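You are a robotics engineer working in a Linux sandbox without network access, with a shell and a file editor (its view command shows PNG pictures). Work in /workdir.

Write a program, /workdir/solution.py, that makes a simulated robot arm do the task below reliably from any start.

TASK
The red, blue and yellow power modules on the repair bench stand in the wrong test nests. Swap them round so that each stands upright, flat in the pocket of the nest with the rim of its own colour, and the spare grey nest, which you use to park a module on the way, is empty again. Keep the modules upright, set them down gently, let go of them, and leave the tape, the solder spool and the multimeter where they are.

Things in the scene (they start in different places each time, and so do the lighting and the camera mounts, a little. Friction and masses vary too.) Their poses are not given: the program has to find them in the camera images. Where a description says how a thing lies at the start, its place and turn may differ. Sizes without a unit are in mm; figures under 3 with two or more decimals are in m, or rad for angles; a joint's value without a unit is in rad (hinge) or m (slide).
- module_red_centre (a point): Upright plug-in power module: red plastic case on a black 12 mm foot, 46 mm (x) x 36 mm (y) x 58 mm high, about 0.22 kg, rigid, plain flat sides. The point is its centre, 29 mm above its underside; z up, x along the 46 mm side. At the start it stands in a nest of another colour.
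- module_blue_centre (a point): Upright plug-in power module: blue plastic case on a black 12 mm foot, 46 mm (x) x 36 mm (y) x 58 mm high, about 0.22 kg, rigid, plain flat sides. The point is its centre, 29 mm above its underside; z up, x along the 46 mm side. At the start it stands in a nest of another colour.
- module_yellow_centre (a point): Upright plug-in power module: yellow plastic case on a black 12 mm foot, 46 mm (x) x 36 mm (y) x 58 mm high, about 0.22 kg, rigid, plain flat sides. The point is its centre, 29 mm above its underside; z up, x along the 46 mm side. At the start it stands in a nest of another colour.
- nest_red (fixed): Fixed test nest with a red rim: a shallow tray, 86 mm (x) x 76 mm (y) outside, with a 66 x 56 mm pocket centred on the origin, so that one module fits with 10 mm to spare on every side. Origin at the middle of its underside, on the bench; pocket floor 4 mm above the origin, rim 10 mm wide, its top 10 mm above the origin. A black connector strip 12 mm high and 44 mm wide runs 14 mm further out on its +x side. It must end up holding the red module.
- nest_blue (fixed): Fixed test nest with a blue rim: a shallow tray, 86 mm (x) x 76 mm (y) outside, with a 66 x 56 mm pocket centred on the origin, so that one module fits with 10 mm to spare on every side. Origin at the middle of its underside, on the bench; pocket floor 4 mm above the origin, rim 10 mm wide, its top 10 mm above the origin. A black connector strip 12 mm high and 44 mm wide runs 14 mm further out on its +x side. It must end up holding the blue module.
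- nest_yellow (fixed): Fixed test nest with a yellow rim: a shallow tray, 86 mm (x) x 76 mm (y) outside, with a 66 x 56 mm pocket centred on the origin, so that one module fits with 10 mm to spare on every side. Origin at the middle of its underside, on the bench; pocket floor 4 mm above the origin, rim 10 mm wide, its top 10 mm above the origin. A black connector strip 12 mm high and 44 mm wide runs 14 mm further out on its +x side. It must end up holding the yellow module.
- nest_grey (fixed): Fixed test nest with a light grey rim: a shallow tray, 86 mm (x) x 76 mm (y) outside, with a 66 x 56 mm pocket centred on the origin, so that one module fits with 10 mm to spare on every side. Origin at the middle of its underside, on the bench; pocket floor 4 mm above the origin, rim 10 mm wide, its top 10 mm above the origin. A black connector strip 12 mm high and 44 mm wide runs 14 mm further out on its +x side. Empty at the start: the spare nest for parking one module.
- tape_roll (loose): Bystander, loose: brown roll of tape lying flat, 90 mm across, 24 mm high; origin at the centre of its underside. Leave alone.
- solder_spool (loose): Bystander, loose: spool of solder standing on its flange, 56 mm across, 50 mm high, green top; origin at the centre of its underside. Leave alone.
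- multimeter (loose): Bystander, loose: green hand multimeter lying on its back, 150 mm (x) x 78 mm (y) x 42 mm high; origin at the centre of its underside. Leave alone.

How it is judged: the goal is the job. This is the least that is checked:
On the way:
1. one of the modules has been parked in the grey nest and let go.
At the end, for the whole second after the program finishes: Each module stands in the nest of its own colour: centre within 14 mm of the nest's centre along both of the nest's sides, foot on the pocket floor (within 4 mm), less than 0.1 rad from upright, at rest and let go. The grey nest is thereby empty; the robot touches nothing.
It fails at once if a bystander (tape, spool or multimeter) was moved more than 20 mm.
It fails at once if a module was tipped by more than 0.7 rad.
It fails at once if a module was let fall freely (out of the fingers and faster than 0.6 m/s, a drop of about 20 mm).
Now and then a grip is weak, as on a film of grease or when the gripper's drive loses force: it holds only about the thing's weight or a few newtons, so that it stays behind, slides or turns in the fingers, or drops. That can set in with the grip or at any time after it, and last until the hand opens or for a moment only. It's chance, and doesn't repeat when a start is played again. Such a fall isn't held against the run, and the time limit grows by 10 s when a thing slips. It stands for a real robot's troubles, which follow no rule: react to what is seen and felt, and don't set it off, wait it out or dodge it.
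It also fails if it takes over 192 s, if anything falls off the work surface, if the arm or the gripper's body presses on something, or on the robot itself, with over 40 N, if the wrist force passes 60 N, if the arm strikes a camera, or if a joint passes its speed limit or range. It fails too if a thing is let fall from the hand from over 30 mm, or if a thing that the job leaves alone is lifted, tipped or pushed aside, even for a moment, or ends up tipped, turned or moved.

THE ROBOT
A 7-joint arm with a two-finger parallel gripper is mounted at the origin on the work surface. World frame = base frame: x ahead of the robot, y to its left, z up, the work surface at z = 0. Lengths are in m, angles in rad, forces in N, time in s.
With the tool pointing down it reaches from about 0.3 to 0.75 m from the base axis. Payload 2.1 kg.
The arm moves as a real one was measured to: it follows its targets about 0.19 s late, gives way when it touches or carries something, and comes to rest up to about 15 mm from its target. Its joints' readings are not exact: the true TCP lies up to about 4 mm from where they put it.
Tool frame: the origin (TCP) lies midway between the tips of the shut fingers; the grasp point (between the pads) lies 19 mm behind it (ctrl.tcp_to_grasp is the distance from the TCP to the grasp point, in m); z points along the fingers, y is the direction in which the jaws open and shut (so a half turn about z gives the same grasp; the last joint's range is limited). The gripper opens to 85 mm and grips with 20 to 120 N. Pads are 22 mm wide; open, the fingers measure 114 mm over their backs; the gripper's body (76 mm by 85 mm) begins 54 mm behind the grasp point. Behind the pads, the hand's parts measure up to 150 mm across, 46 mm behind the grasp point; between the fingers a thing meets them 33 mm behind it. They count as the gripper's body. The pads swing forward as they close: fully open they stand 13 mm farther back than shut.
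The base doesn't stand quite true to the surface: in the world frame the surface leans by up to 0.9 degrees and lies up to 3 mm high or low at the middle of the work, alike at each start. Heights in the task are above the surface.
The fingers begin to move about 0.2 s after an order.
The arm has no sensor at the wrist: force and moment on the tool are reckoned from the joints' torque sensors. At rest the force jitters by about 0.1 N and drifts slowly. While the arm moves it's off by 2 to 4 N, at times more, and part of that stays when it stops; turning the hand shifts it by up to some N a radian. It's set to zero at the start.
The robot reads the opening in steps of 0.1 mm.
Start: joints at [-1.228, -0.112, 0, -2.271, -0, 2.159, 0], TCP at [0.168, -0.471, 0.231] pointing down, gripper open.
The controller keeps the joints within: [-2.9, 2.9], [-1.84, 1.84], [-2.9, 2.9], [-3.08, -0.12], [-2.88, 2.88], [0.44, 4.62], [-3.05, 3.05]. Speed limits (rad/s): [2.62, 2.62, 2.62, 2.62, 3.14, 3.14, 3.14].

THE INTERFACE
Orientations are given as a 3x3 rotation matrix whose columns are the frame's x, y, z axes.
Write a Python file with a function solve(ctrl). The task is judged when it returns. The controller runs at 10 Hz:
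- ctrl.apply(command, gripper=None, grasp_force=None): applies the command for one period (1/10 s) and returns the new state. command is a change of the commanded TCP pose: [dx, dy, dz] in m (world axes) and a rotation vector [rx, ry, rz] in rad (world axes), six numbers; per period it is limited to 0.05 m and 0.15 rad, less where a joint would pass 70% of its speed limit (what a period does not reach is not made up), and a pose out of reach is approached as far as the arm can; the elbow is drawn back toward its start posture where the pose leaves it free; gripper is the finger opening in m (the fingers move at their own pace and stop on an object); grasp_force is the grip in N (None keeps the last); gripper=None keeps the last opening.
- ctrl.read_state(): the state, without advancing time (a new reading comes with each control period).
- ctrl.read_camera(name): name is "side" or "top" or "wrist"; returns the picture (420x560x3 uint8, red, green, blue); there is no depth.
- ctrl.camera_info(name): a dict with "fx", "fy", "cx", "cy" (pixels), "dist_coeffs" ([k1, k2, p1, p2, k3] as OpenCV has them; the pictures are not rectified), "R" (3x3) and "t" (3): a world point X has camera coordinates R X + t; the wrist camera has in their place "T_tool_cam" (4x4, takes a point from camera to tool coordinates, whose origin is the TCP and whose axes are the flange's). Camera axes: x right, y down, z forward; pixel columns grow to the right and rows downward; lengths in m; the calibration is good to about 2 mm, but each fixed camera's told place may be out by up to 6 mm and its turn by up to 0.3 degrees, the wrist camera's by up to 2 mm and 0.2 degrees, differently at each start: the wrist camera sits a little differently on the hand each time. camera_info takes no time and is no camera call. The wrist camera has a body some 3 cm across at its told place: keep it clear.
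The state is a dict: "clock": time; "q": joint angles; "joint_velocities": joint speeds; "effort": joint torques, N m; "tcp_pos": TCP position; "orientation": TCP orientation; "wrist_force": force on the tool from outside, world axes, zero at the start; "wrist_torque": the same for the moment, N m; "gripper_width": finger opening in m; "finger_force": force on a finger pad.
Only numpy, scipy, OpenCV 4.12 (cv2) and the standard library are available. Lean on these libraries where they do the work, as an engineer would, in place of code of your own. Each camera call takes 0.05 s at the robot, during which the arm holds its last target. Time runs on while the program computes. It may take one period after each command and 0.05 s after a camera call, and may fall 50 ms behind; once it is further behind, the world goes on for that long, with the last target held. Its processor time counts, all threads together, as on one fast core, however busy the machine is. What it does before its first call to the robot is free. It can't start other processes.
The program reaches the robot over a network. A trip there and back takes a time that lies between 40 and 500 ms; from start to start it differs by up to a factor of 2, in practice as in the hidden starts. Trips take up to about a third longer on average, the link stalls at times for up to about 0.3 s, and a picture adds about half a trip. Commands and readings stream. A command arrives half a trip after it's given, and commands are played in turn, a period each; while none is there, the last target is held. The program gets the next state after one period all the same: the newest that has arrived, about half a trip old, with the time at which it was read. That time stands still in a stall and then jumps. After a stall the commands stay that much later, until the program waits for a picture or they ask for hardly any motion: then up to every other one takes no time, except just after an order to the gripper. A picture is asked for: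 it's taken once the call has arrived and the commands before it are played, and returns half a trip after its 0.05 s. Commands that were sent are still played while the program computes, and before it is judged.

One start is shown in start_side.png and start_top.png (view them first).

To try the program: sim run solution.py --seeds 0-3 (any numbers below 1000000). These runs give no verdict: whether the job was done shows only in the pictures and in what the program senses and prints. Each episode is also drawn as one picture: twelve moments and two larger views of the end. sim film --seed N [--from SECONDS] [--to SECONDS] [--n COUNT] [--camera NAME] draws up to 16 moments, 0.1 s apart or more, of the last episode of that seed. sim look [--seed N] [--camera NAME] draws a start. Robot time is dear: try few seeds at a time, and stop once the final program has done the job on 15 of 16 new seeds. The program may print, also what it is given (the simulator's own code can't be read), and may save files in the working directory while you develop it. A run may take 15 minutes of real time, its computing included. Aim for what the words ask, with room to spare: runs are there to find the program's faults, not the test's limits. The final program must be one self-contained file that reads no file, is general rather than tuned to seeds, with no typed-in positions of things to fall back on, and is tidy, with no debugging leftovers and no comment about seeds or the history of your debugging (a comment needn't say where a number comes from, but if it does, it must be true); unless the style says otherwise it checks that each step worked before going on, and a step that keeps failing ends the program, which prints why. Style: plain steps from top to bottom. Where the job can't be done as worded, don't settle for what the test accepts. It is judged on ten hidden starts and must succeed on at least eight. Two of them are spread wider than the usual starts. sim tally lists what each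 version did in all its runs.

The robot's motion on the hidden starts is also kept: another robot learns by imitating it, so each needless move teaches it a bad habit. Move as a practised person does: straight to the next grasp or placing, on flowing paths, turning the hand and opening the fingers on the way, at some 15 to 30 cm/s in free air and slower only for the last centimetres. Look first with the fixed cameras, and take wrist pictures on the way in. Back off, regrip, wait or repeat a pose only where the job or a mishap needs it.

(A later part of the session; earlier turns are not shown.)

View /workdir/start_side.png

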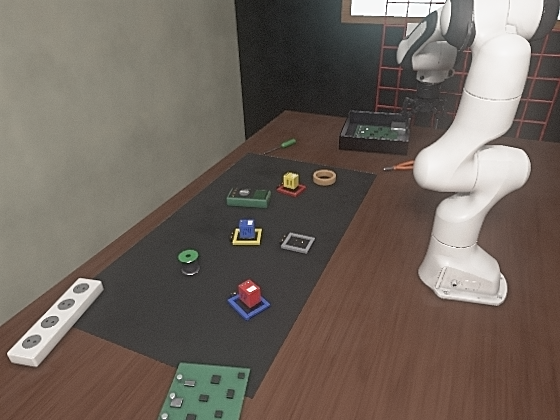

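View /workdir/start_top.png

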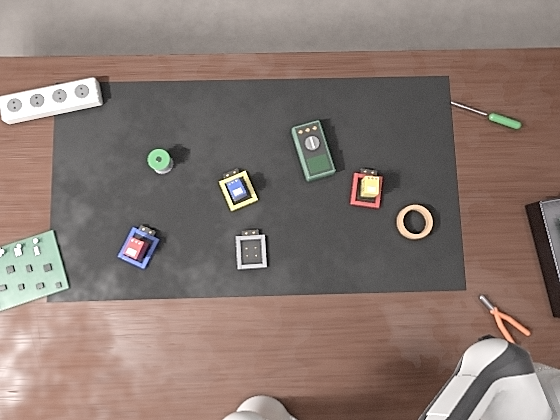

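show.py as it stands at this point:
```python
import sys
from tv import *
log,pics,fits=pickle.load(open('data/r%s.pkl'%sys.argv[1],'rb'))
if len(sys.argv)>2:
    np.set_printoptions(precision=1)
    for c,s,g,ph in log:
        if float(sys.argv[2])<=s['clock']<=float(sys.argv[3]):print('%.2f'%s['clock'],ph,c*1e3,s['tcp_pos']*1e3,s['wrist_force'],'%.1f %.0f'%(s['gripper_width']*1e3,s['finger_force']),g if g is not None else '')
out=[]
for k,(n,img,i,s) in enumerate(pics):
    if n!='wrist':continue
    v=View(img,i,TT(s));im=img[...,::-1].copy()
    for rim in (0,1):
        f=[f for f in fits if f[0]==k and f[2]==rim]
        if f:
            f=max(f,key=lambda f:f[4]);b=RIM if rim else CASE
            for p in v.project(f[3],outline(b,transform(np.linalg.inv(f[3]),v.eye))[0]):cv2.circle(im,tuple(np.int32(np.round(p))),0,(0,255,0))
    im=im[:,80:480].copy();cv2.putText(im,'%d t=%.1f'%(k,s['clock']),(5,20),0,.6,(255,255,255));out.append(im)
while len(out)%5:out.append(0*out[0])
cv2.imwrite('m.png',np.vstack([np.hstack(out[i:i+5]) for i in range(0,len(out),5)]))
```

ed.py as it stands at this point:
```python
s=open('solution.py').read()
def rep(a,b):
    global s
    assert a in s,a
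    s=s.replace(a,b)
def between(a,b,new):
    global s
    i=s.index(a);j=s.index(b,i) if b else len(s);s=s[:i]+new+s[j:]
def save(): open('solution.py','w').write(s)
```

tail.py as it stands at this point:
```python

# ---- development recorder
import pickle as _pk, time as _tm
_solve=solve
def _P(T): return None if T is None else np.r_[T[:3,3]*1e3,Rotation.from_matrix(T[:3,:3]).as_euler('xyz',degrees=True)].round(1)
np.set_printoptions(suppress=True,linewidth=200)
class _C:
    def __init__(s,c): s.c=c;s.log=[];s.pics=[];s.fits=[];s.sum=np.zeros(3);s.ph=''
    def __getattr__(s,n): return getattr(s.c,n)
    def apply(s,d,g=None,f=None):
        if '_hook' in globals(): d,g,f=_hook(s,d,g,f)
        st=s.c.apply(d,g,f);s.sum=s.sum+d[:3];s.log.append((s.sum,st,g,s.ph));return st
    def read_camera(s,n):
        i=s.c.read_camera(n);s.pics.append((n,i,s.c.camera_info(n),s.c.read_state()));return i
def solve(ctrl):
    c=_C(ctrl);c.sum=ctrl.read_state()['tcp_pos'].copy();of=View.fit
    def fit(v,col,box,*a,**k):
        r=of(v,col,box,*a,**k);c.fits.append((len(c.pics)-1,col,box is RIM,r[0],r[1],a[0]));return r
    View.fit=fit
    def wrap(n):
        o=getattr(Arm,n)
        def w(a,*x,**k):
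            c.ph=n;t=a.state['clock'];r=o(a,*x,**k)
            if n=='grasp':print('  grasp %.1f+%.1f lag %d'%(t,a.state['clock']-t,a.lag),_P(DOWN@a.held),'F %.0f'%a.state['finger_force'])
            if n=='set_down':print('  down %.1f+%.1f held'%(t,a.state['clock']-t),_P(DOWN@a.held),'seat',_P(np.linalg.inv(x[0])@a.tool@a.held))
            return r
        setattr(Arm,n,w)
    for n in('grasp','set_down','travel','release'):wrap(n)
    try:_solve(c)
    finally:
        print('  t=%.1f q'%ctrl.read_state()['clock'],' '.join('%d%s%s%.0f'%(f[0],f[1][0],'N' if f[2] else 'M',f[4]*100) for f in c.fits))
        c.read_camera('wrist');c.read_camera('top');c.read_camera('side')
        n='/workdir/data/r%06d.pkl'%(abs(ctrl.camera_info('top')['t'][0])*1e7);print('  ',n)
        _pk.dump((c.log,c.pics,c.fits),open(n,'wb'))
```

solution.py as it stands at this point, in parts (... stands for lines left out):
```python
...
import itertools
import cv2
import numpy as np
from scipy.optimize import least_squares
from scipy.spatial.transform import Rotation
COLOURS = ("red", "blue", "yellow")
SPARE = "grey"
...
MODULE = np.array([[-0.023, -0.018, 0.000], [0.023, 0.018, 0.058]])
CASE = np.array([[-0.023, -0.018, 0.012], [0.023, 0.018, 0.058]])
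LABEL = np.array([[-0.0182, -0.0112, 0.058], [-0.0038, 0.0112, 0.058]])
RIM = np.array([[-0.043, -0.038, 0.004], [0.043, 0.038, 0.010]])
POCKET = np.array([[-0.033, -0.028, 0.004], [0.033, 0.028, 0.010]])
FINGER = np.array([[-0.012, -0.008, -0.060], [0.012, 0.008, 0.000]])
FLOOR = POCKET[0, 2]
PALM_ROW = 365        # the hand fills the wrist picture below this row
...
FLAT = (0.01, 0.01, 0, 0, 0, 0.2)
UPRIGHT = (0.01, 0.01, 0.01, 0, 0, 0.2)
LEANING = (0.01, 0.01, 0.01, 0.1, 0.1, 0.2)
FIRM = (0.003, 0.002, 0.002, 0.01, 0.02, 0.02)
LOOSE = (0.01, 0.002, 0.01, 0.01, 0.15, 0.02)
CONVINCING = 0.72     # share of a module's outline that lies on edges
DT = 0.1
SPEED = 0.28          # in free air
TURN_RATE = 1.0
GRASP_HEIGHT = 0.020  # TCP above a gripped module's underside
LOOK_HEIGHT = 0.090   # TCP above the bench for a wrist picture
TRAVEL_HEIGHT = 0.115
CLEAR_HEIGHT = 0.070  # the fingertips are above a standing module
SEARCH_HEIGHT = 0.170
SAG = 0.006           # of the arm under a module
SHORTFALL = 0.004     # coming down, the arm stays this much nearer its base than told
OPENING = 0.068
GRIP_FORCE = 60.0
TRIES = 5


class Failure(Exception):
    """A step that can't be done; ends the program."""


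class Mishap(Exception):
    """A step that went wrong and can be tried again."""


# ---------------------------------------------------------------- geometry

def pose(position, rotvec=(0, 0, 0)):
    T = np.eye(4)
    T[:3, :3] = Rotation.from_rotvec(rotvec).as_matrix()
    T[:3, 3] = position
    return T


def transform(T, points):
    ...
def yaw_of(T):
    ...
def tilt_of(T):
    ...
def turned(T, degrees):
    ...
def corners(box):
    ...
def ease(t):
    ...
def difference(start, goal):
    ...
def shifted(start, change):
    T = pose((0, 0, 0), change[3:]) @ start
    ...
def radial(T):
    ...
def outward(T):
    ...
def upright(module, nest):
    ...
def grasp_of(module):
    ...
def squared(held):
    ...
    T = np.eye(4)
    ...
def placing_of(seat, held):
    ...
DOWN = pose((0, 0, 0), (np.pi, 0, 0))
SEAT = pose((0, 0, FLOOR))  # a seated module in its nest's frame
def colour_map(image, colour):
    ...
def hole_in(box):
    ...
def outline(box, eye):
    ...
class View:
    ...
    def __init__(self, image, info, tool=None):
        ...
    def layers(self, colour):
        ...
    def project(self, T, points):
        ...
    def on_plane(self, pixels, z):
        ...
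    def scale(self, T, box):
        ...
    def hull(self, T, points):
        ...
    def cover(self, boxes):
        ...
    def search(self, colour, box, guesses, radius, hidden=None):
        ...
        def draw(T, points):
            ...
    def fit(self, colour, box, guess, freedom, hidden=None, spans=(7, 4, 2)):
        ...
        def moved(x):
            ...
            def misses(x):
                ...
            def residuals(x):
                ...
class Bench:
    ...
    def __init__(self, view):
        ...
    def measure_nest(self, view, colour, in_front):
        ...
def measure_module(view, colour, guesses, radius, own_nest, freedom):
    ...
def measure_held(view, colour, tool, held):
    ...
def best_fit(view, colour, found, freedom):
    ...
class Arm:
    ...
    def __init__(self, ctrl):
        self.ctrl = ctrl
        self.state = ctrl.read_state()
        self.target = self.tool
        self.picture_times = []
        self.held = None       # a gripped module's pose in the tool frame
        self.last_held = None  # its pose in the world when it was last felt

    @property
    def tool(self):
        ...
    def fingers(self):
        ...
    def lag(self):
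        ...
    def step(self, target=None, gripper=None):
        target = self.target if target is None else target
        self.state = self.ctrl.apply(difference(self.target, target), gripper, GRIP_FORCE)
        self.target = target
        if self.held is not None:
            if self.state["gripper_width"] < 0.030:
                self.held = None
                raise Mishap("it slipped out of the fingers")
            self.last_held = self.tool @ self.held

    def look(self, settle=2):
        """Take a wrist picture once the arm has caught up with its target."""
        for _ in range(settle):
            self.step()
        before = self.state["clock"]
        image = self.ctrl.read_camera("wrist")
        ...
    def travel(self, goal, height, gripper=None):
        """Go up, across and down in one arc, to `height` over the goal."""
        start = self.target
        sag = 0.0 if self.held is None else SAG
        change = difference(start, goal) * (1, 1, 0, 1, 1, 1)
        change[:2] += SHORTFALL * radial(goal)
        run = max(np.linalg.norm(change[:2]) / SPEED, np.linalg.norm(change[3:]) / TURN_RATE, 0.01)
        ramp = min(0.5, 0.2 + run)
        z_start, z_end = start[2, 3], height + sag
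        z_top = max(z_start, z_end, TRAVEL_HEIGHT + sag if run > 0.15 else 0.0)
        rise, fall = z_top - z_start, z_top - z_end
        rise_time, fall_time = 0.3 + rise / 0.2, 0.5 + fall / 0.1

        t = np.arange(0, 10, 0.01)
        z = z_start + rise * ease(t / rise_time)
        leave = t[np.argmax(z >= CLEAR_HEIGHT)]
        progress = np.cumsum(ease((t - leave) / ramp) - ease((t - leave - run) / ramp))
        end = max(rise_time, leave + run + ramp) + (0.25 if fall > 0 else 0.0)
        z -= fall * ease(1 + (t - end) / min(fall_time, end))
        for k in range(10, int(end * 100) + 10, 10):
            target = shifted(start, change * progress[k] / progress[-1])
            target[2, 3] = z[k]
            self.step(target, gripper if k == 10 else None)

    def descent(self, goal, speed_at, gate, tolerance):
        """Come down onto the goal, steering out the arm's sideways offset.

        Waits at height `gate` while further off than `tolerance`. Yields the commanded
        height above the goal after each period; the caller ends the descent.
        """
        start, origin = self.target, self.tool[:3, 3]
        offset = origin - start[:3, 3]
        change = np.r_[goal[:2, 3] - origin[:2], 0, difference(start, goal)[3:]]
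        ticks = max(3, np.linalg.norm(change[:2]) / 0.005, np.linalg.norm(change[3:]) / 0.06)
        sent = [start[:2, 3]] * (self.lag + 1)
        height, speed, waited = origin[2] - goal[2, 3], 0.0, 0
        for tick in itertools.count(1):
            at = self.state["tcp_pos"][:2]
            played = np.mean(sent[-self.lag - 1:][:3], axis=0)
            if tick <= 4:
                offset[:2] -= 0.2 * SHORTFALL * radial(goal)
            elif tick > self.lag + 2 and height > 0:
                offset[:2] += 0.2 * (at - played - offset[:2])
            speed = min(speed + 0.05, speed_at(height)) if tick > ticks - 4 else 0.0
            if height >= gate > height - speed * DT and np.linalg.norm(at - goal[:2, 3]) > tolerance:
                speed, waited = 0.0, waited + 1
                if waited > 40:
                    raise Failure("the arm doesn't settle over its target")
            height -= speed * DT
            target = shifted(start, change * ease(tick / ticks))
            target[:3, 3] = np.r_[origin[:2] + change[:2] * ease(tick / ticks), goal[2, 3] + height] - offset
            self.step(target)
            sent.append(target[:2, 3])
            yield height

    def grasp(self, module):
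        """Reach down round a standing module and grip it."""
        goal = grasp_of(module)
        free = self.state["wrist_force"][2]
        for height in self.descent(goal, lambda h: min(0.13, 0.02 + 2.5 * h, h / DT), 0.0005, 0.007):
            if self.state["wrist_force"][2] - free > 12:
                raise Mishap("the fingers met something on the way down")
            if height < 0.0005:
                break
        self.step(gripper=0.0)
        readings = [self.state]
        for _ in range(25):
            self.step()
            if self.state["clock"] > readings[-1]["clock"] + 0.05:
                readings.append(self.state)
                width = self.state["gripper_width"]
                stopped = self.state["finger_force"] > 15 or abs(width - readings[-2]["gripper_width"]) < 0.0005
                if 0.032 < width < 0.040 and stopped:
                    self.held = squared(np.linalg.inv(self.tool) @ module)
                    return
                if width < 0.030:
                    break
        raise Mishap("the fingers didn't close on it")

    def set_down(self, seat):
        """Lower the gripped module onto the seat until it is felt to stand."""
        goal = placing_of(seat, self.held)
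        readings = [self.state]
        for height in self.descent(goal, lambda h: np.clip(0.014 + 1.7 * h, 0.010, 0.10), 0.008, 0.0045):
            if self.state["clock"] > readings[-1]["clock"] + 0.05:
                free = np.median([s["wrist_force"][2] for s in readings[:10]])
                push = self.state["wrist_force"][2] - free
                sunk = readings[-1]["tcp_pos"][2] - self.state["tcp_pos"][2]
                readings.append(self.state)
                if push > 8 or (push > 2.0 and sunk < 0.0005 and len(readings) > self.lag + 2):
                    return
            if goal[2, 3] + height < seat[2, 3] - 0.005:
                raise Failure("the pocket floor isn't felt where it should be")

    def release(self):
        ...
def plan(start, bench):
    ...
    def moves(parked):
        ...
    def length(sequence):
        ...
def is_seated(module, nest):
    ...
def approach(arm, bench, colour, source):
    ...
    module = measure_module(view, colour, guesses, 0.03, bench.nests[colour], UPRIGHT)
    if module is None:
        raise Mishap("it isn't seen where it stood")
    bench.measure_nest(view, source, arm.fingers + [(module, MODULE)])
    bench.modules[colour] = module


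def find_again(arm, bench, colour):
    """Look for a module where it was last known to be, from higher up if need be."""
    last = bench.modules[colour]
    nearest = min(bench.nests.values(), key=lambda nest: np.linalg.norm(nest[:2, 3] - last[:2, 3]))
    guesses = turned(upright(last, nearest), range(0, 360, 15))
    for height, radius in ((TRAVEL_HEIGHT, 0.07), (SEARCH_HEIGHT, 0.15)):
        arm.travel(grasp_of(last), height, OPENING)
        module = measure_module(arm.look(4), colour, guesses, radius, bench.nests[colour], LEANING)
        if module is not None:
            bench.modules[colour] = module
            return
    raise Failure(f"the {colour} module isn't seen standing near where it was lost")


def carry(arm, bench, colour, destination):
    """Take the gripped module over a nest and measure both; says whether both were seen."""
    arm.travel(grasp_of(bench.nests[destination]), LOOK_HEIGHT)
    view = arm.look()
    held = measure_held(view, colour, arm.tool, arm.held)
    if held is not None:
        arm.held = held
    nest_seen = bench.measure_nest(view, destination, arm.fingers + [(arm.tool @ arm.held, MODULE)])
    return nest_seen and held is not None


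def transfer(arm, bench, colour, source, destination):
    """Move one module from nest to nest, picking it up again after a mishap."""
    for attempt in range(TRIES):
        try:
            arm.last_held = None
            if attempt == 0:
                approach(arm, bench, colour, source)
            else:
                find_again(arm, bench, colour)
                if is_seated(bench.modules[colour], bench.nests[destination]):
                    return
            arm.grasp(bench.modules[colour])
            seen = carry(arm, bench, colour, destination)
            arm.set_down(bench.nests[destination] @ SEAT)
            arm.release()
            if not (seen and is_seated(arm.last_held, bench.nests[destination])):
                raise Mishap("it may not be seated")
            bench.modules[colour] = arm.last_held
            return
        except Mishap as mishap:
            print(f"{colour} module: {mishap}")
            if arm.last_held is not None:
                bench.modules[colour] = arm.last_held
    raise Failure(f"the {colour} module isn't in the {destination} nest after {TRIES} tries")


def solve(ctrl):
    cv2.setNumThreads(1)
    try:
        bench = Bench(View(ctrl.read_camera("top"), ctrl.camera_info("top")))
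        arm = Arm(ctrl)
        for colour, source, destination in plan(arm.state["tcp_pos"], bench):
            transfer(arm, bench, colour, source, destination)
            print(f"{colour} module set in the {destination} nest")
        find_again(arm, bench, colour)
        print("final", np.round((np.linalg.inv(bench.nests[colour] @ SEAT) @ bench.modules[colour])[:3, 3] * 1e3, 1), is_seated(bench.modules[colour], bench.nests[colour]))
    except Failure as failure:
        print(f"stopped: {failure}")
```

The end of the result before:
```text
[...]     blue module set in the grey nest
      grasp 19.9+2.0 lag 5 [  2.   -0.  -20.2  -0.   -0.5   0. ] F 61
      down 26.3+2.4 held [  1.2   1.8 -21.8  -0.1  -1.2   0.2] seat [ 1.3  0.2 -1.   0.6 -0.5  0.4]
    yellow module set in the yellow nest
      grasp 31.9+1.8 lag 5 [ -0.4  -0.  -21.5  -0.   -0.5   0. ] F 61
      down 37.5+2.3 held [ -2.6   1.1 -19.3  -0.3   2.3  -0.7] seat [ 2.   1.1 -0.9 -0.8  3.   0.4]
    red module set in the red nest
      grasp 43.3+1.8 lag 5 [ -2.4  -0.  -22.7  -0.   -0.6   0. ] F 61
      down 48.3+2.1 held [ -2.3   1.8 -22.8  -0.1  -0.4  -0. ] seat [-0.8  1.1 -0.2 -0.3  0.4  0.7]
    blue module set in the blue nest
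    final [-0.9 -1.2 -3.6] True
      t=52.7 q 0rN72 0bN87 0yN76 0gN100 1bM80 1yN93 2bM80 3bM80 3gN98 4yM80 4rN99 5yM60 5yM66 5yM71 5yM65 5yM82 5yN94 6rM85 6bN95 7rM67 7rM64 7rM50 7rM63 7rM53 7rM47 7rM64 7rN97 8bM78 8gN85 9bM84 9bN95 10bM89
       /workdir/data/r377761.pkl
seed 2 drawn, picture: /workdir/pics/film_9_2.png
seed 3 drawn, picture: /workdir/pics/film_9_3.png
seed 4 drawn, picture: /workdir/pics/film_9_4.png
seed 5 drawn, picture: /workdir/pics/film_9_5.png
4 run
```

```bash
cd /workdir; python3 show.py 350848 46 52; cp m.png m1.png; python3 show.py 377761 4.5 9
```

View /workdir/m.png

View /workdir/m1.png

View /workdir/pics/film_9_5.png

```text
46.49 set_down [544.8 262.3  91. ] [537.3 257.5  90.5] [-1.8 -1.3 -4.1] 35.4 61 
46.63 set_down [546.3 263.3  81. ] [537.4 257.3  90.5] [-1.9 -1.7 -4. ] 35.4 61 
46.70 set_down [547.4 264.   71. ] [537.4 257.2  90.5] [-1.8 -1.6 -3.7] 35.4 61 
46.80 set_down [548.1 264.4  62.5] [537.5 257.1  90.5] [-1.8 -1.6 -4.1] 35.4 61 
46.89 set_down [548.1 264.4  55.4] [537.5 257.1  90.5] [-1.6 -1.6 -3.9] 35.4 61 
46.99 set_down [548.1 264.4  49.5] [537.5 256.8  90.1] [-2.  -1.2 -3.3] 35.4 61 
47.12 set_down [548.1 264.4  44.6] [537.1 256.4  86.8] [-1.1 -1.3 -3. ] 35.4 61 
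47.23 set_down [548.1 264.4  40.5] [537.3 257.   78.7] [-1.7 -1.1 -3.5] 35.4 61 
47.31 set_down [548.2 264.6  37.2] [537.4 257.5  71.8] [-2.2 -2.2 -4.1] 35.4 61 
47.41 set_down [548.4 264.8  34.4] [537.5 257.9  62.5] [-1.7 -0.9 -3.6] 35.4 61 
47.47 set_down [548.6 264.8  32.1] [537.7 258.1  57.6] [-2.2 -0.4 -3.4] 35.4 61 
47.56 set_down [548.7 264.9  30.1] [538.  258.1  50.8] [-1.4 -1.1 -3.4] 35.4 61 
47.73 set_down [548.8 264.9  28.5] [538.6 257.9  41.5] [-0.9 -1.9 -3. ] 35.4 61 
47.82 set_down [548.8 264.9  27.2] [538.9 257.9  37.8] [-1.6 -0.8 -3. ] 35.4 61 
47.92 set_down [548.8 264.9  26.1] [539.3 257.9  34.6] [-1.  -0.1 -2.7] 35.4 61 
47.98 set_down [548.8 264.9  25.1] [539.6 257.9  32.7] [-1.   0.  -3.5] 35.4 61 
48.08 set_down [548.8 264.9  24.1] [539.9 257.9  30.4] [-1.5 -0.2 -3.7] 35.4 61 
48.22 set_down [548.8 264.9  23.1] [540.4 257.8  27.9] [-1.4 -0.4 -3.7] 35.4 61 
48.31 set_down [548.8 264.9  22.1] [540.7 257.7  26.5] [-0.9 -0.4 -3.6] 35.4 61 
48.41 set_down [548.8 264.9  21.1] [540.8 257.7  25.1] [-0.8  0.2 -2.8] 35.4 61 
48.52 set_down [548.8 264.9  20.1] [540.8 257.7  23.8] [-1.3  0.7 -2.7] 35.4 61 
48.62 set_down [548.8 264.9  19.1] [540.8 257.8  22.8] [-3.2  0.3  2. ] 35.4 62 
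48.72 set_down [548.8 264.9  18.1] [541.2 258.1  22.8] [-2.3  0.8 -1.6] 35.4 62 
48.83 release [548.8 264.9  19.7] [541.3 258.2  22.7] [-2.4  0.4 -0.6] 35.4 62 0.068
48.92 release [548.8 264.9  19.7] [541.4 258.3  22.7] [-2.8  0.4  0.2] 35.4 62 
49.02 release [548.8 264.9  19.7] [541.5 258.4  22.6] [-2.5  0.2  0.6] 35.4 62 
49.06 release [548.8 264.9  19.7] [541.5 258.4  22.6] [-2.6  0.3  0.9] 35.4 62 
49.16 release [548.8 264.9  19.7] [541.6 258.5  22.6] [-2.5 -0.2  1.4] 35.4 62 
49.33 release [548.8 264.9  19.7] [541.8 258.6  22.6] [-2.8 -0.5  1.6] 35.4 62 
49.42 release [548.8 264.9  19.7] [541.9 258.7  22.4] [-1.4  0.1 -0.2] 40.0 0 
49.51 release [548.8 264.9  19.7] [542.1 258.8  21.8] [-1.5  0.1 -0.6] 52.2 0 
49.55 travel [548.8 264.9  23.6] [542.2 258.8  21.5] [-1.2 -0.1 -1.1] 58.3 0 0.068
49.65 travel [548.8 264.9  34.5] [542.3 258.8  21. ] [-1.1 -0.1 -0.7] 67.9 0 
49.82 travel [548.8 264.9  50.7] [542.4 258.9  20.8] [-1.2 -0.3 -0.6] 68.0 0 
49.92 travel [548.8 264.9  69.7] [542.5 258.9  20.9] [-1.2 -0.4 -0.6] 68.0 0 
49.98 travel [548.1 263.6  88.2] [542.5 259.   20.9] [-1.3 -0.4 -0.9] 68.0 0 
50.05 travel [546.9 261.4 103.4] [542.6 259.   20.9] [-1.2 -0.4 -0.8] 68.0 0 
50.23 travel [546.8 261.2 112.7] [543.  259.2  21.2] [-1.7 -0.2 -1.3] 68.0 0 
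50.30 travel [546.8 261.2 115. ] [544.3 260.   22.2] [-1.7 -0.7 -2.1] 68.0 0 
50.37 travel [546.8 261.2 115. ] [546.5 261.1  24.5] [-1.7 -0.2 -2.6] 68.0 0 
50.52 travel [546.8 261.2 115. ] [551.1 263.2  39.9] [-1.  -0.1 -3.2] 68.0 0 
50.61 travel [546.8 261.2 115. ] [552.9 263.6  54.3] [-0.8 -0.9 -3.2] 68.0 0 
50.69 travel [546.8 261.2 115. ] [553.9 263.3  70.8] [-2.   0.9 -3.4] 68.0 0 
4.56 grasp [ 521.6 -329.1   24.9] [ 511.7 -325.6   47.1] [-0.1 -3.5  0.8] 68.0 0 0.0
4.69 grasp [ 521.6 -329.1   24.9] [ 512.2 -325.6   35.5] [ 0.6 -2.9  0.9] 68.0 0 
4.74 grasp [ 521.6 -329.1   24.9] [ 512.4 -325.8   32.6] [ 0.6 -2.9  0.7] 68.0 0 
4.89 grasp [ 521.6 -329.1   24.9] [ 513.  -326.4   27.2] [-0.4 -2.9  0.1] 68.0 0 
4.97 grasp [ 521.6 -329.1   24.9] [ 513.3 -326.5   25.7] [-0.8 -2.3  0.6] 68.0 0 
5.05 grasp [ 521.6 -329.1   24.9] [ 513.5 -326.6   25.1] [-0.6 -1.8  1. ] 63.3 0 
5.13 grasp [ 521.6 -329.1   24.9] [ 513.8 -326.7   25.2] [-0.6 -1.8  1.2] 51.2 0 
5.23 grasp [ 521.6 -329.1   24.9] [ 514.4 -326.5   25.4] [-5.2 -1.6 18.4] 36.2 17 
5.36 travel [ 521.6 -329.1   28.8] [ 515.3 -327.5   26.2] [ 0.4 -2.  -1.1] 35.4 61 
5.47 travel [ 521.6 -329.1   39.7] [ 515.2 -327.4   25.5] [-0.2 -1.5  4. ] 35.4 63 
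5.59 travel [ 521.6 -329.1   55.9] [ 515.3 -327.4   25.4] [ 0.7 -2.8  0.2] 35.9 7 
5.68 travel [ 521.6 -329.1   74.9] [ 515.3 -327.4   25.4] [ 0.7 -2.8  0.3] 35.9 6 
5.77 travel [ 521.8 -327.4   93.5] [ 515.4 -327.4   25.4] [ 0.4 -2.8 -0.4] 35.9 6 
5.87 travel [ 522.8 -319.7  108.9] [ 516.1 -327.7   25.9] [-0.  -2.2 -0.8] 35.9 6 
5.99 travel [ 524.9 -303.7  118.5] [ 519.6 -329.    31.1] [ 0.5 -1.2 -1.4] 35.9 5 
6.09 travel [ 527.9 -280.1  121. ] [ 522.1 -330.2   42.5] [ 0.3 -2.1 -2.4] 35.9 4 
6.18 travel [ 531.4 -252.7  121. ] [ 524.  -331.    58.4] [-1.5 -2.8 -1.7] 35.8 6 
6.28 travel [ 535. -225.  121.] [ 525.6 -330.6   77.1] [-0.3 -3.  -2.1] 25.8 0 
6.38 travel [ 534.9 -226.   121. ] [ 528.1 -325.8   98.3] [-0.6 -3.3  0.3] 8.4 0 0.068
6.49 travel [ 534.4 -232.2  121. ] [ 532.8 -312.5  113.2] [ 1.  -3.5  1.2] 0.0 0 
6.57 travel [ 533.1 -246.6  121. ] [ 536.5 -296.6  117.9] [-1.2 -4.3  1.3] 0.0 0 
6.65 travel [ 531.1 -269.   121. ] [ 539.8 -273.6  118.6] [ 0.6 -5.6  1.2] 0.0 0 
6.71 travel [ 528.8 -294.6  121. ] [ 541.6 -255.7  117.7] [ 1.1 -3.1 -0.1] 0.0 0 
6.81 travel [ 526.9 -315.3  121. ] [ 543.1 -231.5  116.2] [ 0.3 -1.1  1.3] 0.0 0 
6.98 travel [ 525.8 -327.6  120.3] [ 540.2 -227.9  116.1] [-0.8 -0.4 -1. ] 24.6 0 
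7.04 travel [ 525.4 -332.3  118.9] [ 537.2 -235.1  116.1] [-0.2 -1.1 -0.8] 33.2 0 
7.17 travel [ 525.4 -332.8  117.3] [ 529.  -258.9  117.8] [-1.1 -1.5 -0.3] 52.0 0 
7.29 travel [ 525.4 -332.8  115.8] [ 523.  -290.   121.4] [-1.5 -2.2 -1.1] 67.8 0 
7.36 travel [ 525.4 -332.8  115.1] [ 520.6 -305.8  122.5] [-0.8 -1.9  0.2] 68.0 0 
7.49 travel [ 525.4 -332.8  115. ] [ 517.7 -327.8  121.7] [-0.4 -1.9  0.5] 68.0 0 
7.58 travel [ 525.4 -332.8  115. ] [ 517.8 -333.7  119.7] [-0.5 -2.2 -0. ] 68.0 0 
7.68 travel [ 525.4 -332.8  115. ] [ 519.1 -334.9  116.6] [-1.  -2.3 -0.1] 68.0 0 
7.79 travel [ 525.4 -332.8  115. ] [ 519.7 -334.4  114.2] [-1.7 -2.3  0.3] 68.0 0 
7.87 travel [ 525.4 -332.8  115. ] [ 519.9 -334.   113.3] [-1.4 -2.7 -0.6] 68.0 0 
8.47 grasp [ 523.8 -331.6  110. ] [ 520.9 -333.8  113.5] [-1.6 -2.1 -0.1] 68.0 0 
8.60 grasp [ 519.9 -329.   100. ] [ 520.9 -333.7  113.5] [-1.6 -2.  -0.1] 68.0 0 
8.70 grasp [ 518.3 -327.9   87. ] [ 520.9 -333.7  113.5] [-1.5 -2.  -0. ] 68.0 0 
8.79 grasp [ 518.9 -328.3   74. ] [ 520.9 -333.7  113.5] [-1.6 -2.2  0.2] 68.0 0 
8.90 grasp [ 518.9 -328.3   61. ] [ 520.6 -333.5  112.4] [-1.2 -2.8  0.4] 68.0 0 
9.00 grasp [ 518.9 -328.3   50.1] [ 519.1 -332.3  108.3] [-0.8 -2.7  0.7] 68.0 0
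```

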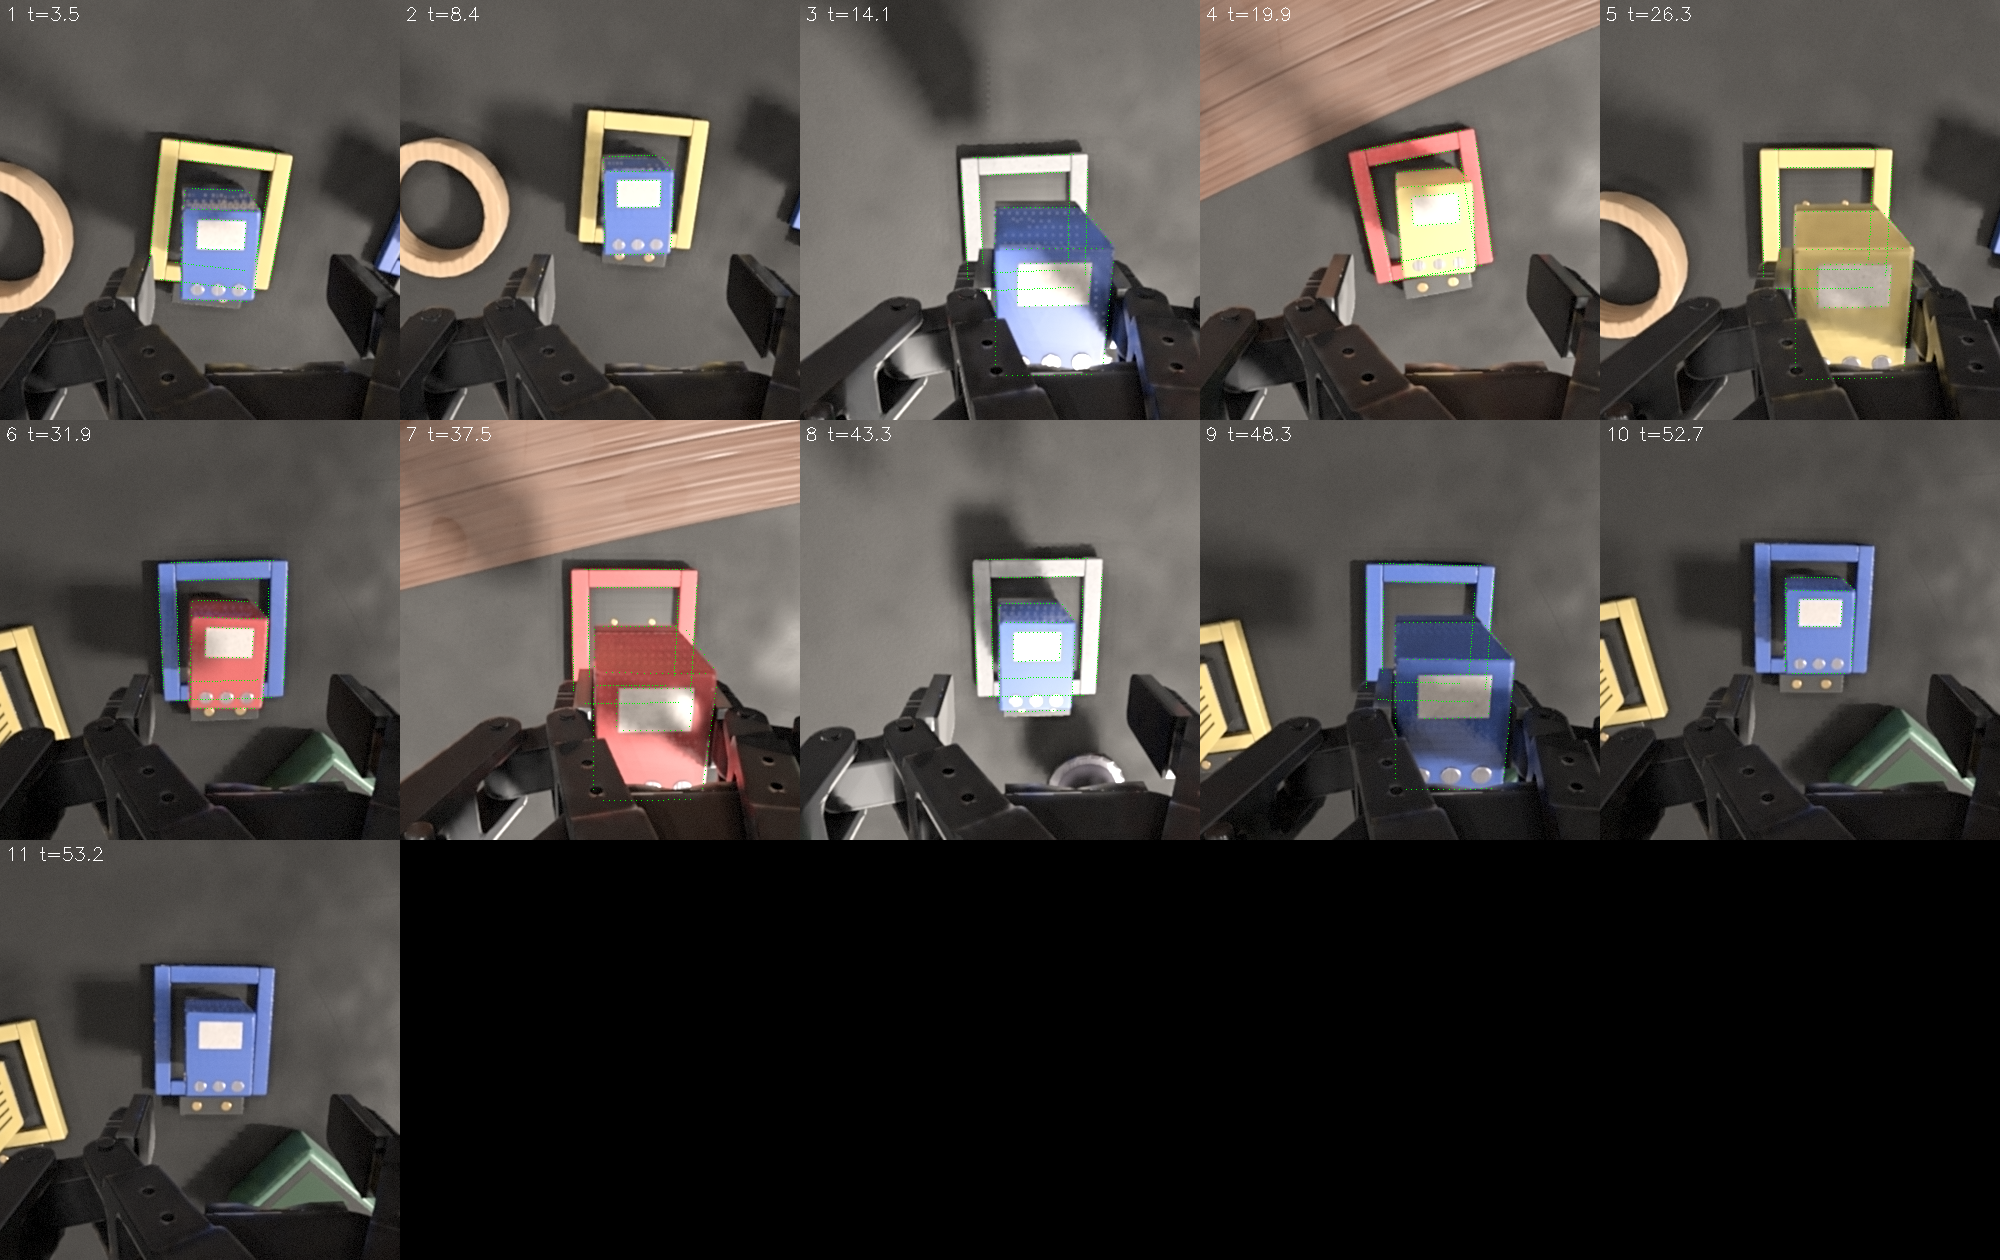

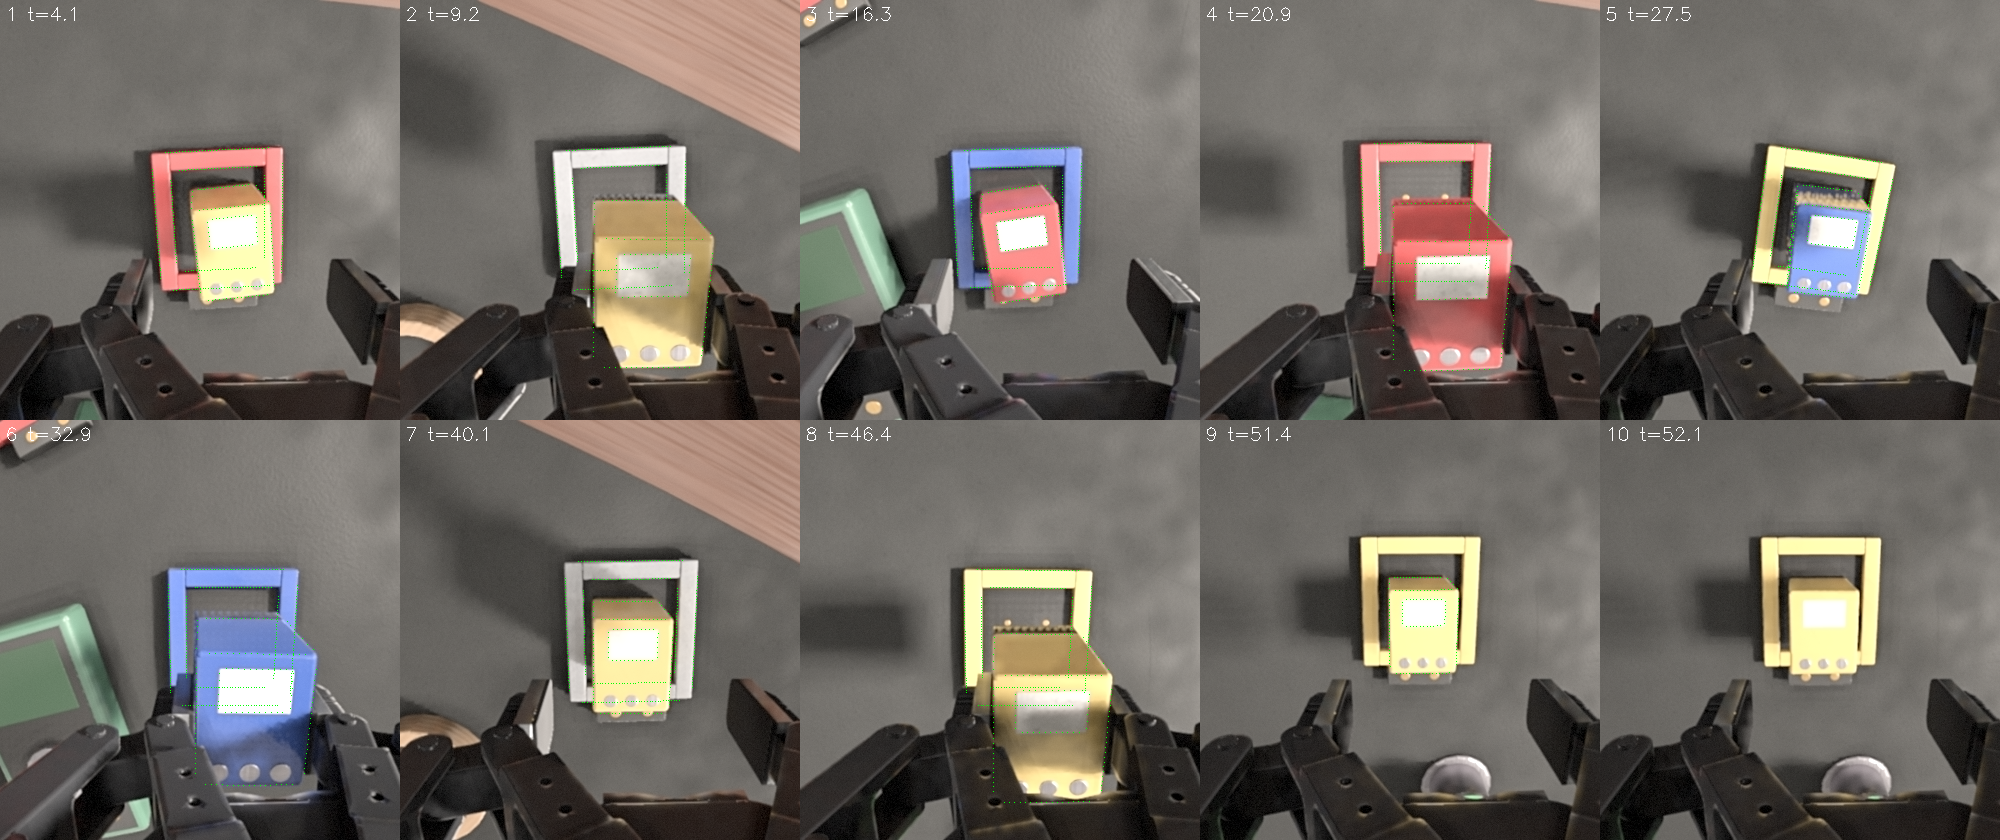

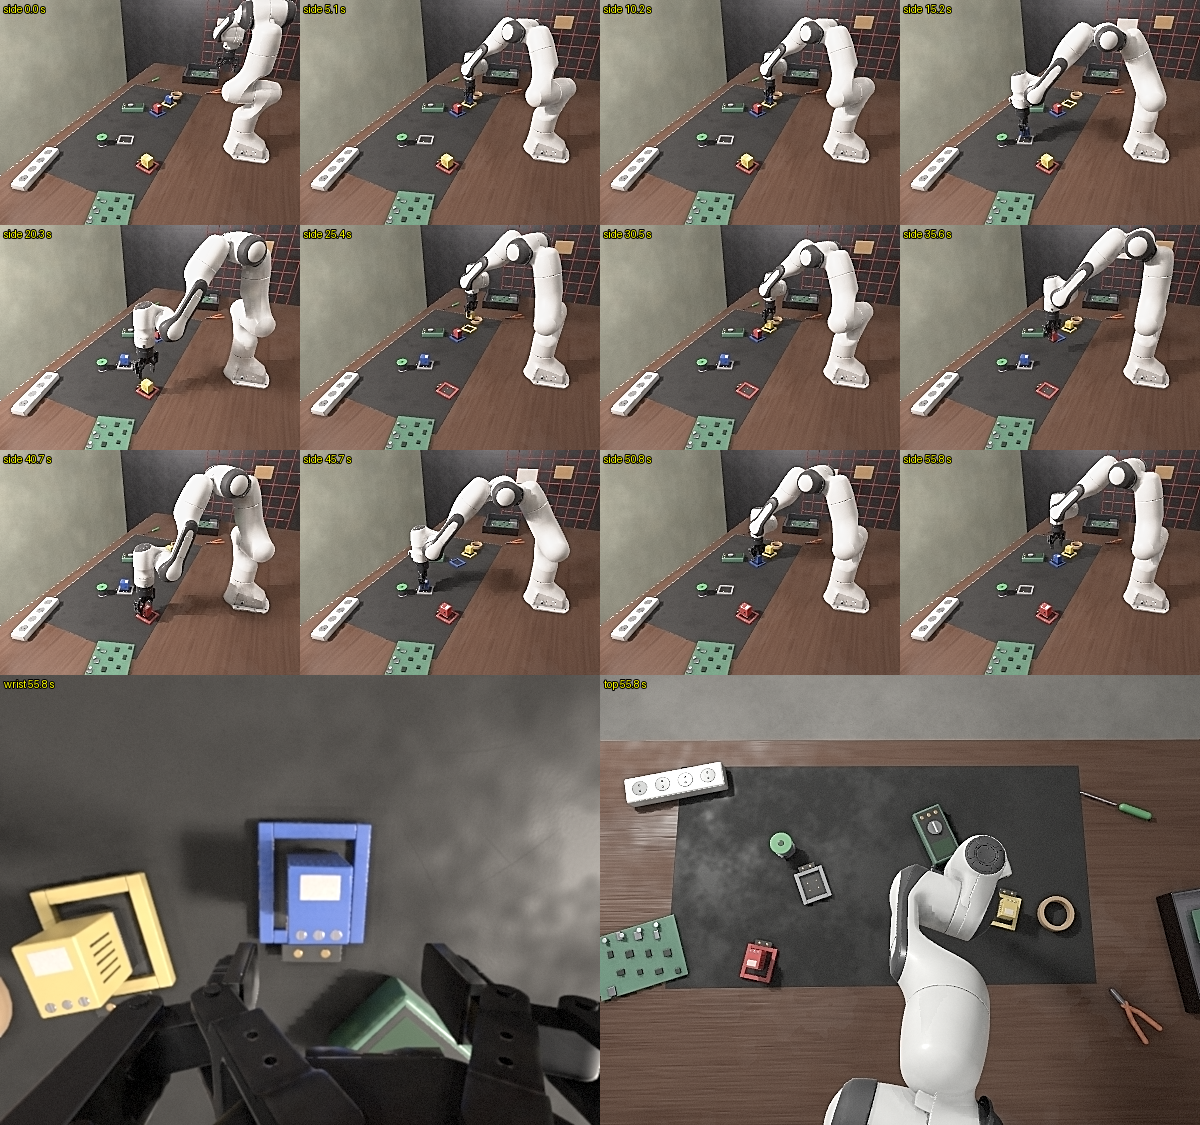

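```bash
cd /workdir; python3 - <<'E'
from ed import *
rep('''can be tried again."""
''','''can be tried again."""


class WeakGrip(Exception):
    """The grip lost its force while the module was still over the place it came from."""
''')
rep('''when it was last felt
''','''when it was last felt
        self.lifted_from = None  # the target at the grasp, until the hand has moved away
''')
rep('''            self.last_held = self.tool @ self.held
''','''            self.last_held = self.tool @ self.held
            if self.lifted_from is not None:
                if np.linalg.norm(difference(self.lifted_from, target)[:2]) > 0.06:
                    self.lifted_from = None
                elif self.state["finger_force"] < WEAK_FORCE:
                    self.lifted_from = None
                    raise WeakGrip
''')
rep("TRIES = 5","WEAK_FORCE = 12.0\nTRIES = 5")
rep("rise_time, fall_time = 0.3 + rise / 0.2, 0.5 + fall / 0.1","rise_time = (0.3 if self.held is None else 0.45) + rise / 0.2\n        fall_time = 0.5 + fall / 0.1")
rep('''    def grasp(self, module):
        """Reach down round a standing module and grip it."""''','''    def reach(self, module):
        """Bring the open fingers down round a standing module."""''')
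rep('''                break
        self.step(gripper=0.0)
''','''                return

    def grip(self, module):
        """Close the fingers and check that they stop at the module's width."""
        self.step(gripper=0.0)
''')
rep('self.state["finger_force"] > 15 or','self.state["finger_force"] > GRIP_FORCE / 2 or')
rep('''@ module)
                    return
''','''@ module)
                    self.lifted_from = self.target
                    return
''')
rep('''        goal = placing_of(seat, self.held)
''','''        goal = placing_of(seat, self.held)
        self.lifted_from = None
''')
rep('''    def descent(''','''    def glide(self, goal, ticks):
        """Make a short straight move of the target."""
        start = self.target
        for tick in range(1, ticks + 1):
            self.step(shifted(start, difference(start, goal) * ease(tick / ticks)))

    def descent(''')
between("def find_again(",None,'''def find_again(arm, bench, colour):
    """Look for a module where it was last known to be, from higher up if need be."""
    last = bench.modules[colour]
    distance, nearest = min((np.linalg.norm(T[:2, 3] - last[:2, 3]), name) for name, T in bench.nests.items())
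    guesses = turned(upright(last, bench.nests[nearest]), range(0, 360, 15))
    for height, radius in ((TRAVEL_HEIGHT, 0.07), (SEARCH_HEIGHT, 0.15)):
        arm.travel(grasp_of(last), height, OPENING)
        view = arm.look(4)
        module = measure_module(view, colour, guesses, radius, bench.nests[colour], LEANING)
        if module is not None:
            if distance < 0.05:
                bench.measure_nest(view, nearest, arm.fingers + [(module, MODULE)])
            bench.modules[colour] = module
            return
    raise Failure(f"the {colour} module isn't seen standing near where it was lost")


def carry(arm, colour, place):
    """Take the gripped module over a place and see how it sits in the fingers."""
    arm.travel(grasp_of(place), LOOK_HEIGHT)
    view = arm.look()
    held = measure_held(view, colour, arm.tool, arm.held)
    if held is not None:
        arm.held = held
    return view, held is not None


def take(arm, bench, colour, destination):
    """Grip a module and carry it over a nest; says whether both were seen well there.

    If the grip is felt to go weak during the lift, the module is put back and gripped anew.
    """
    module = bench.modules[colour]
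    arm.reach(module)
    grasp = arm.target
    for _ in range(TRIES):
        arm.grip(module)
        try:
            view, seen = carry(arm, colour, bench.nests[destination])
            return bench.measure_nest(view, destination, arm.fingers + [(arm.tool @ arm.held, MODULE)]) and seen
        except WeakGrip:
            print(f"{colour} module: the grip went weak")
        if arm.target[2, 3] - grasp[2, 3] > 0.030:
            carry(arm, colour, module)
            arm.set_down(outward(pose(module[:3, 3], (0, 0, yaw_of(module)))))
            arm.release()
            break
        arm.glide(grasp, 5)
        arm.release()
    raise Mishap("it was put back")


def transfer(arm, bench, colour, source, destination):
    """Move one module from nest to nest, picking it up again after a mishap.

    The touch-down tells whether it is seated. If that leaves a doubt, or the hand
    rises anyway because the job is over, a wrist picture has the last word.
    """
    for attempt in range(TRIES + 1):
        try:
            arm.last_held = None
            if attempt == 0:
                approach(arm, bench, colour, source)
            else:
                find_again(arm, bench, colour)
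                if is_seated(bench.modules[colour], bench.nests[destination]):
                    return
            if attempt == TRIES:
                break
            seen = take(arm, bench, colour, destination)
            arm.set_down(bench.nests[destination] @ SEAT)
            arm.release()
            bench.modules[colour] = arm.last_held
            if seen and source != SPARE and is_seated(bench.modules[colour], bench.nests[destination]):
                return
        except Mishap as mishap:
            print(f"{colour} module: {mishap}")
            if arm.last_held is not None:
                bench.modules[colour] = arm.last_held
    raise Failure(f"the {colour} module isn't in the {destination} nest after {TRIES} tries")


def solve(ctrl):
    cv2.setNumThreads(1)
    try:
        bench = Bench(View(ctrl.read_camera("top"), ctrl.camera_info("top")))
        arm = Arm(ctrl)
        for colour, source, destination in plan(arm.state["tcp_pos"], bench):
            transfer(arm, bench, colour, source, destination)
            print(f"{colour} module set in the {destination} nest")
    except Failure as failure:
        print(f"stopped: {failure}")
''')
save()
t=open('tail.py').read().replace("if n=='grasp'","if n=='grip'").replace("('grasp','set_down'","('reach','grip','set_down'")
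open('tail.py','w').write(t)
E
cat > hook_drop.py <<'E'
# opens the fingers once in mid-carry on each of the transfers
_H={'from':None,'n':0,'done':0,'skip':False}
def _hook(c,d,g,f):
    if g==0.0:
        _H['from']=None if _H['skip'] else c.sum.copy();_H['skip']=False
    if _H['from'] is not None and c.ph=='travel' and np.linalg.norm((c.sum-_H['from'])[:2])>[.09,.02,.06,.12][_H['done']%4]:
        _H.update({'from':None,'n':3,'skip':True});_H['done']+=1;print('  DROP at',c.c.read_state()['clock']);return d,.040,f
    if _H['n']:
        _H['n']-=1
        if not _H['n']:return d,0.0,f
    return d,g,f
E
cat solution.py tail.py hook_drop.py > dev_drop.py; sim run dev_drop.py --seeds 6-7
```

```text
seed 6: ran (41.58 s, 1.01 s of it while the program computed)
  peaks (forces smoothed over 0.04 s; joint_speed as a share of its limit): {'wrist_N': 19.2, 'joint_speed': 0.29}
  printed:
      grasp 5.7+0.7 lag 6 [  0.1  -0.  -23.5  -0.   -0.5   0. ] F 61
      DROP at 7.525
    yellow module: it slipped out of the fingers
    yellow module: the fingers didn't close on it
    yellow module: the fingers didn't close on it
    yellow module: the fingers didn't close on it
    yellow module: the fingers didn't close on it
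    stopped: the yellow module isn't in the grey nest after 5 tries
      t=38.9 q 0rN95 0bN94 0yN88 0gN100 1yM90 1rN97 2yM43 2yM49 2yM18 2yM39 2yM43 2yM15 3yM53 3yM58 3yM54 3yM48 3yM45 3yM61 4yM56 4yM58 4yM58 4yM52 4yM56 4yM60 5yM61 5yM62 5yM56 5yM55 5yM62 5yM62 6yM54 6yM53 6yM60 6yM60 6yM59 6yM54 7yM52 7yM64 7yM53 7yM58 7yM56 7yM58
       /workdir/data/r580931.pkl
seed 7: ran (32.67 s, 0.47 s of it while the program computed)
  peaks (forces smoothed over 0.04 s; joint_speed as a share of its limit): {'wrist_N': 10.27, 'joint_speed': 0.2}
  printed:
      grasp 4.2+0.8 lag 6 [ -2.9  -0.  -22.   -0.   -0.3   0. ] F 63
      DROP at 6.1083
    blue module: it slipped out of the fingers
      grasp 11.4+1.2 lag 5 [ -0.4  -0.  -24.7  -0.    0.3  -0. ] F 61
      down 16.2+2.4 held [ -0.6   0.6 -23.2  -0.1  -0.1  -0.1] seat [ 3.8 -1.5 -1.6 -0.9  0.6 -0.7]
    blue module set in the grey nest
      grasp 22.7+0.9 lag 5 [ -3.9  -0.  -22.1  -0.   -0.2   0. ] F 61
      DROP at 24.3917
    yellow module: it slipped out of the fingers
    stopped: the yellow module isn't seen standing near where it was lost
      t=29.7 q 0rN82 0bN94 0yN90 0gN100 1bM87 1yN98 2bM89 3bM89 3gN96 4yM90 4rN96 5yM32 5yM25 5yM43 5yM13 5yM44 5yM36 6yM38 6yM38 6yM37 6yM37 6yM39 6yM37
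       /workdir/data/r404359.pkl
seed 6 drawn, picture: /workdir/pics/film_11_6.png
seed 7 drawn, picture: /workdir/pics/film_11_7.png
2 run
```

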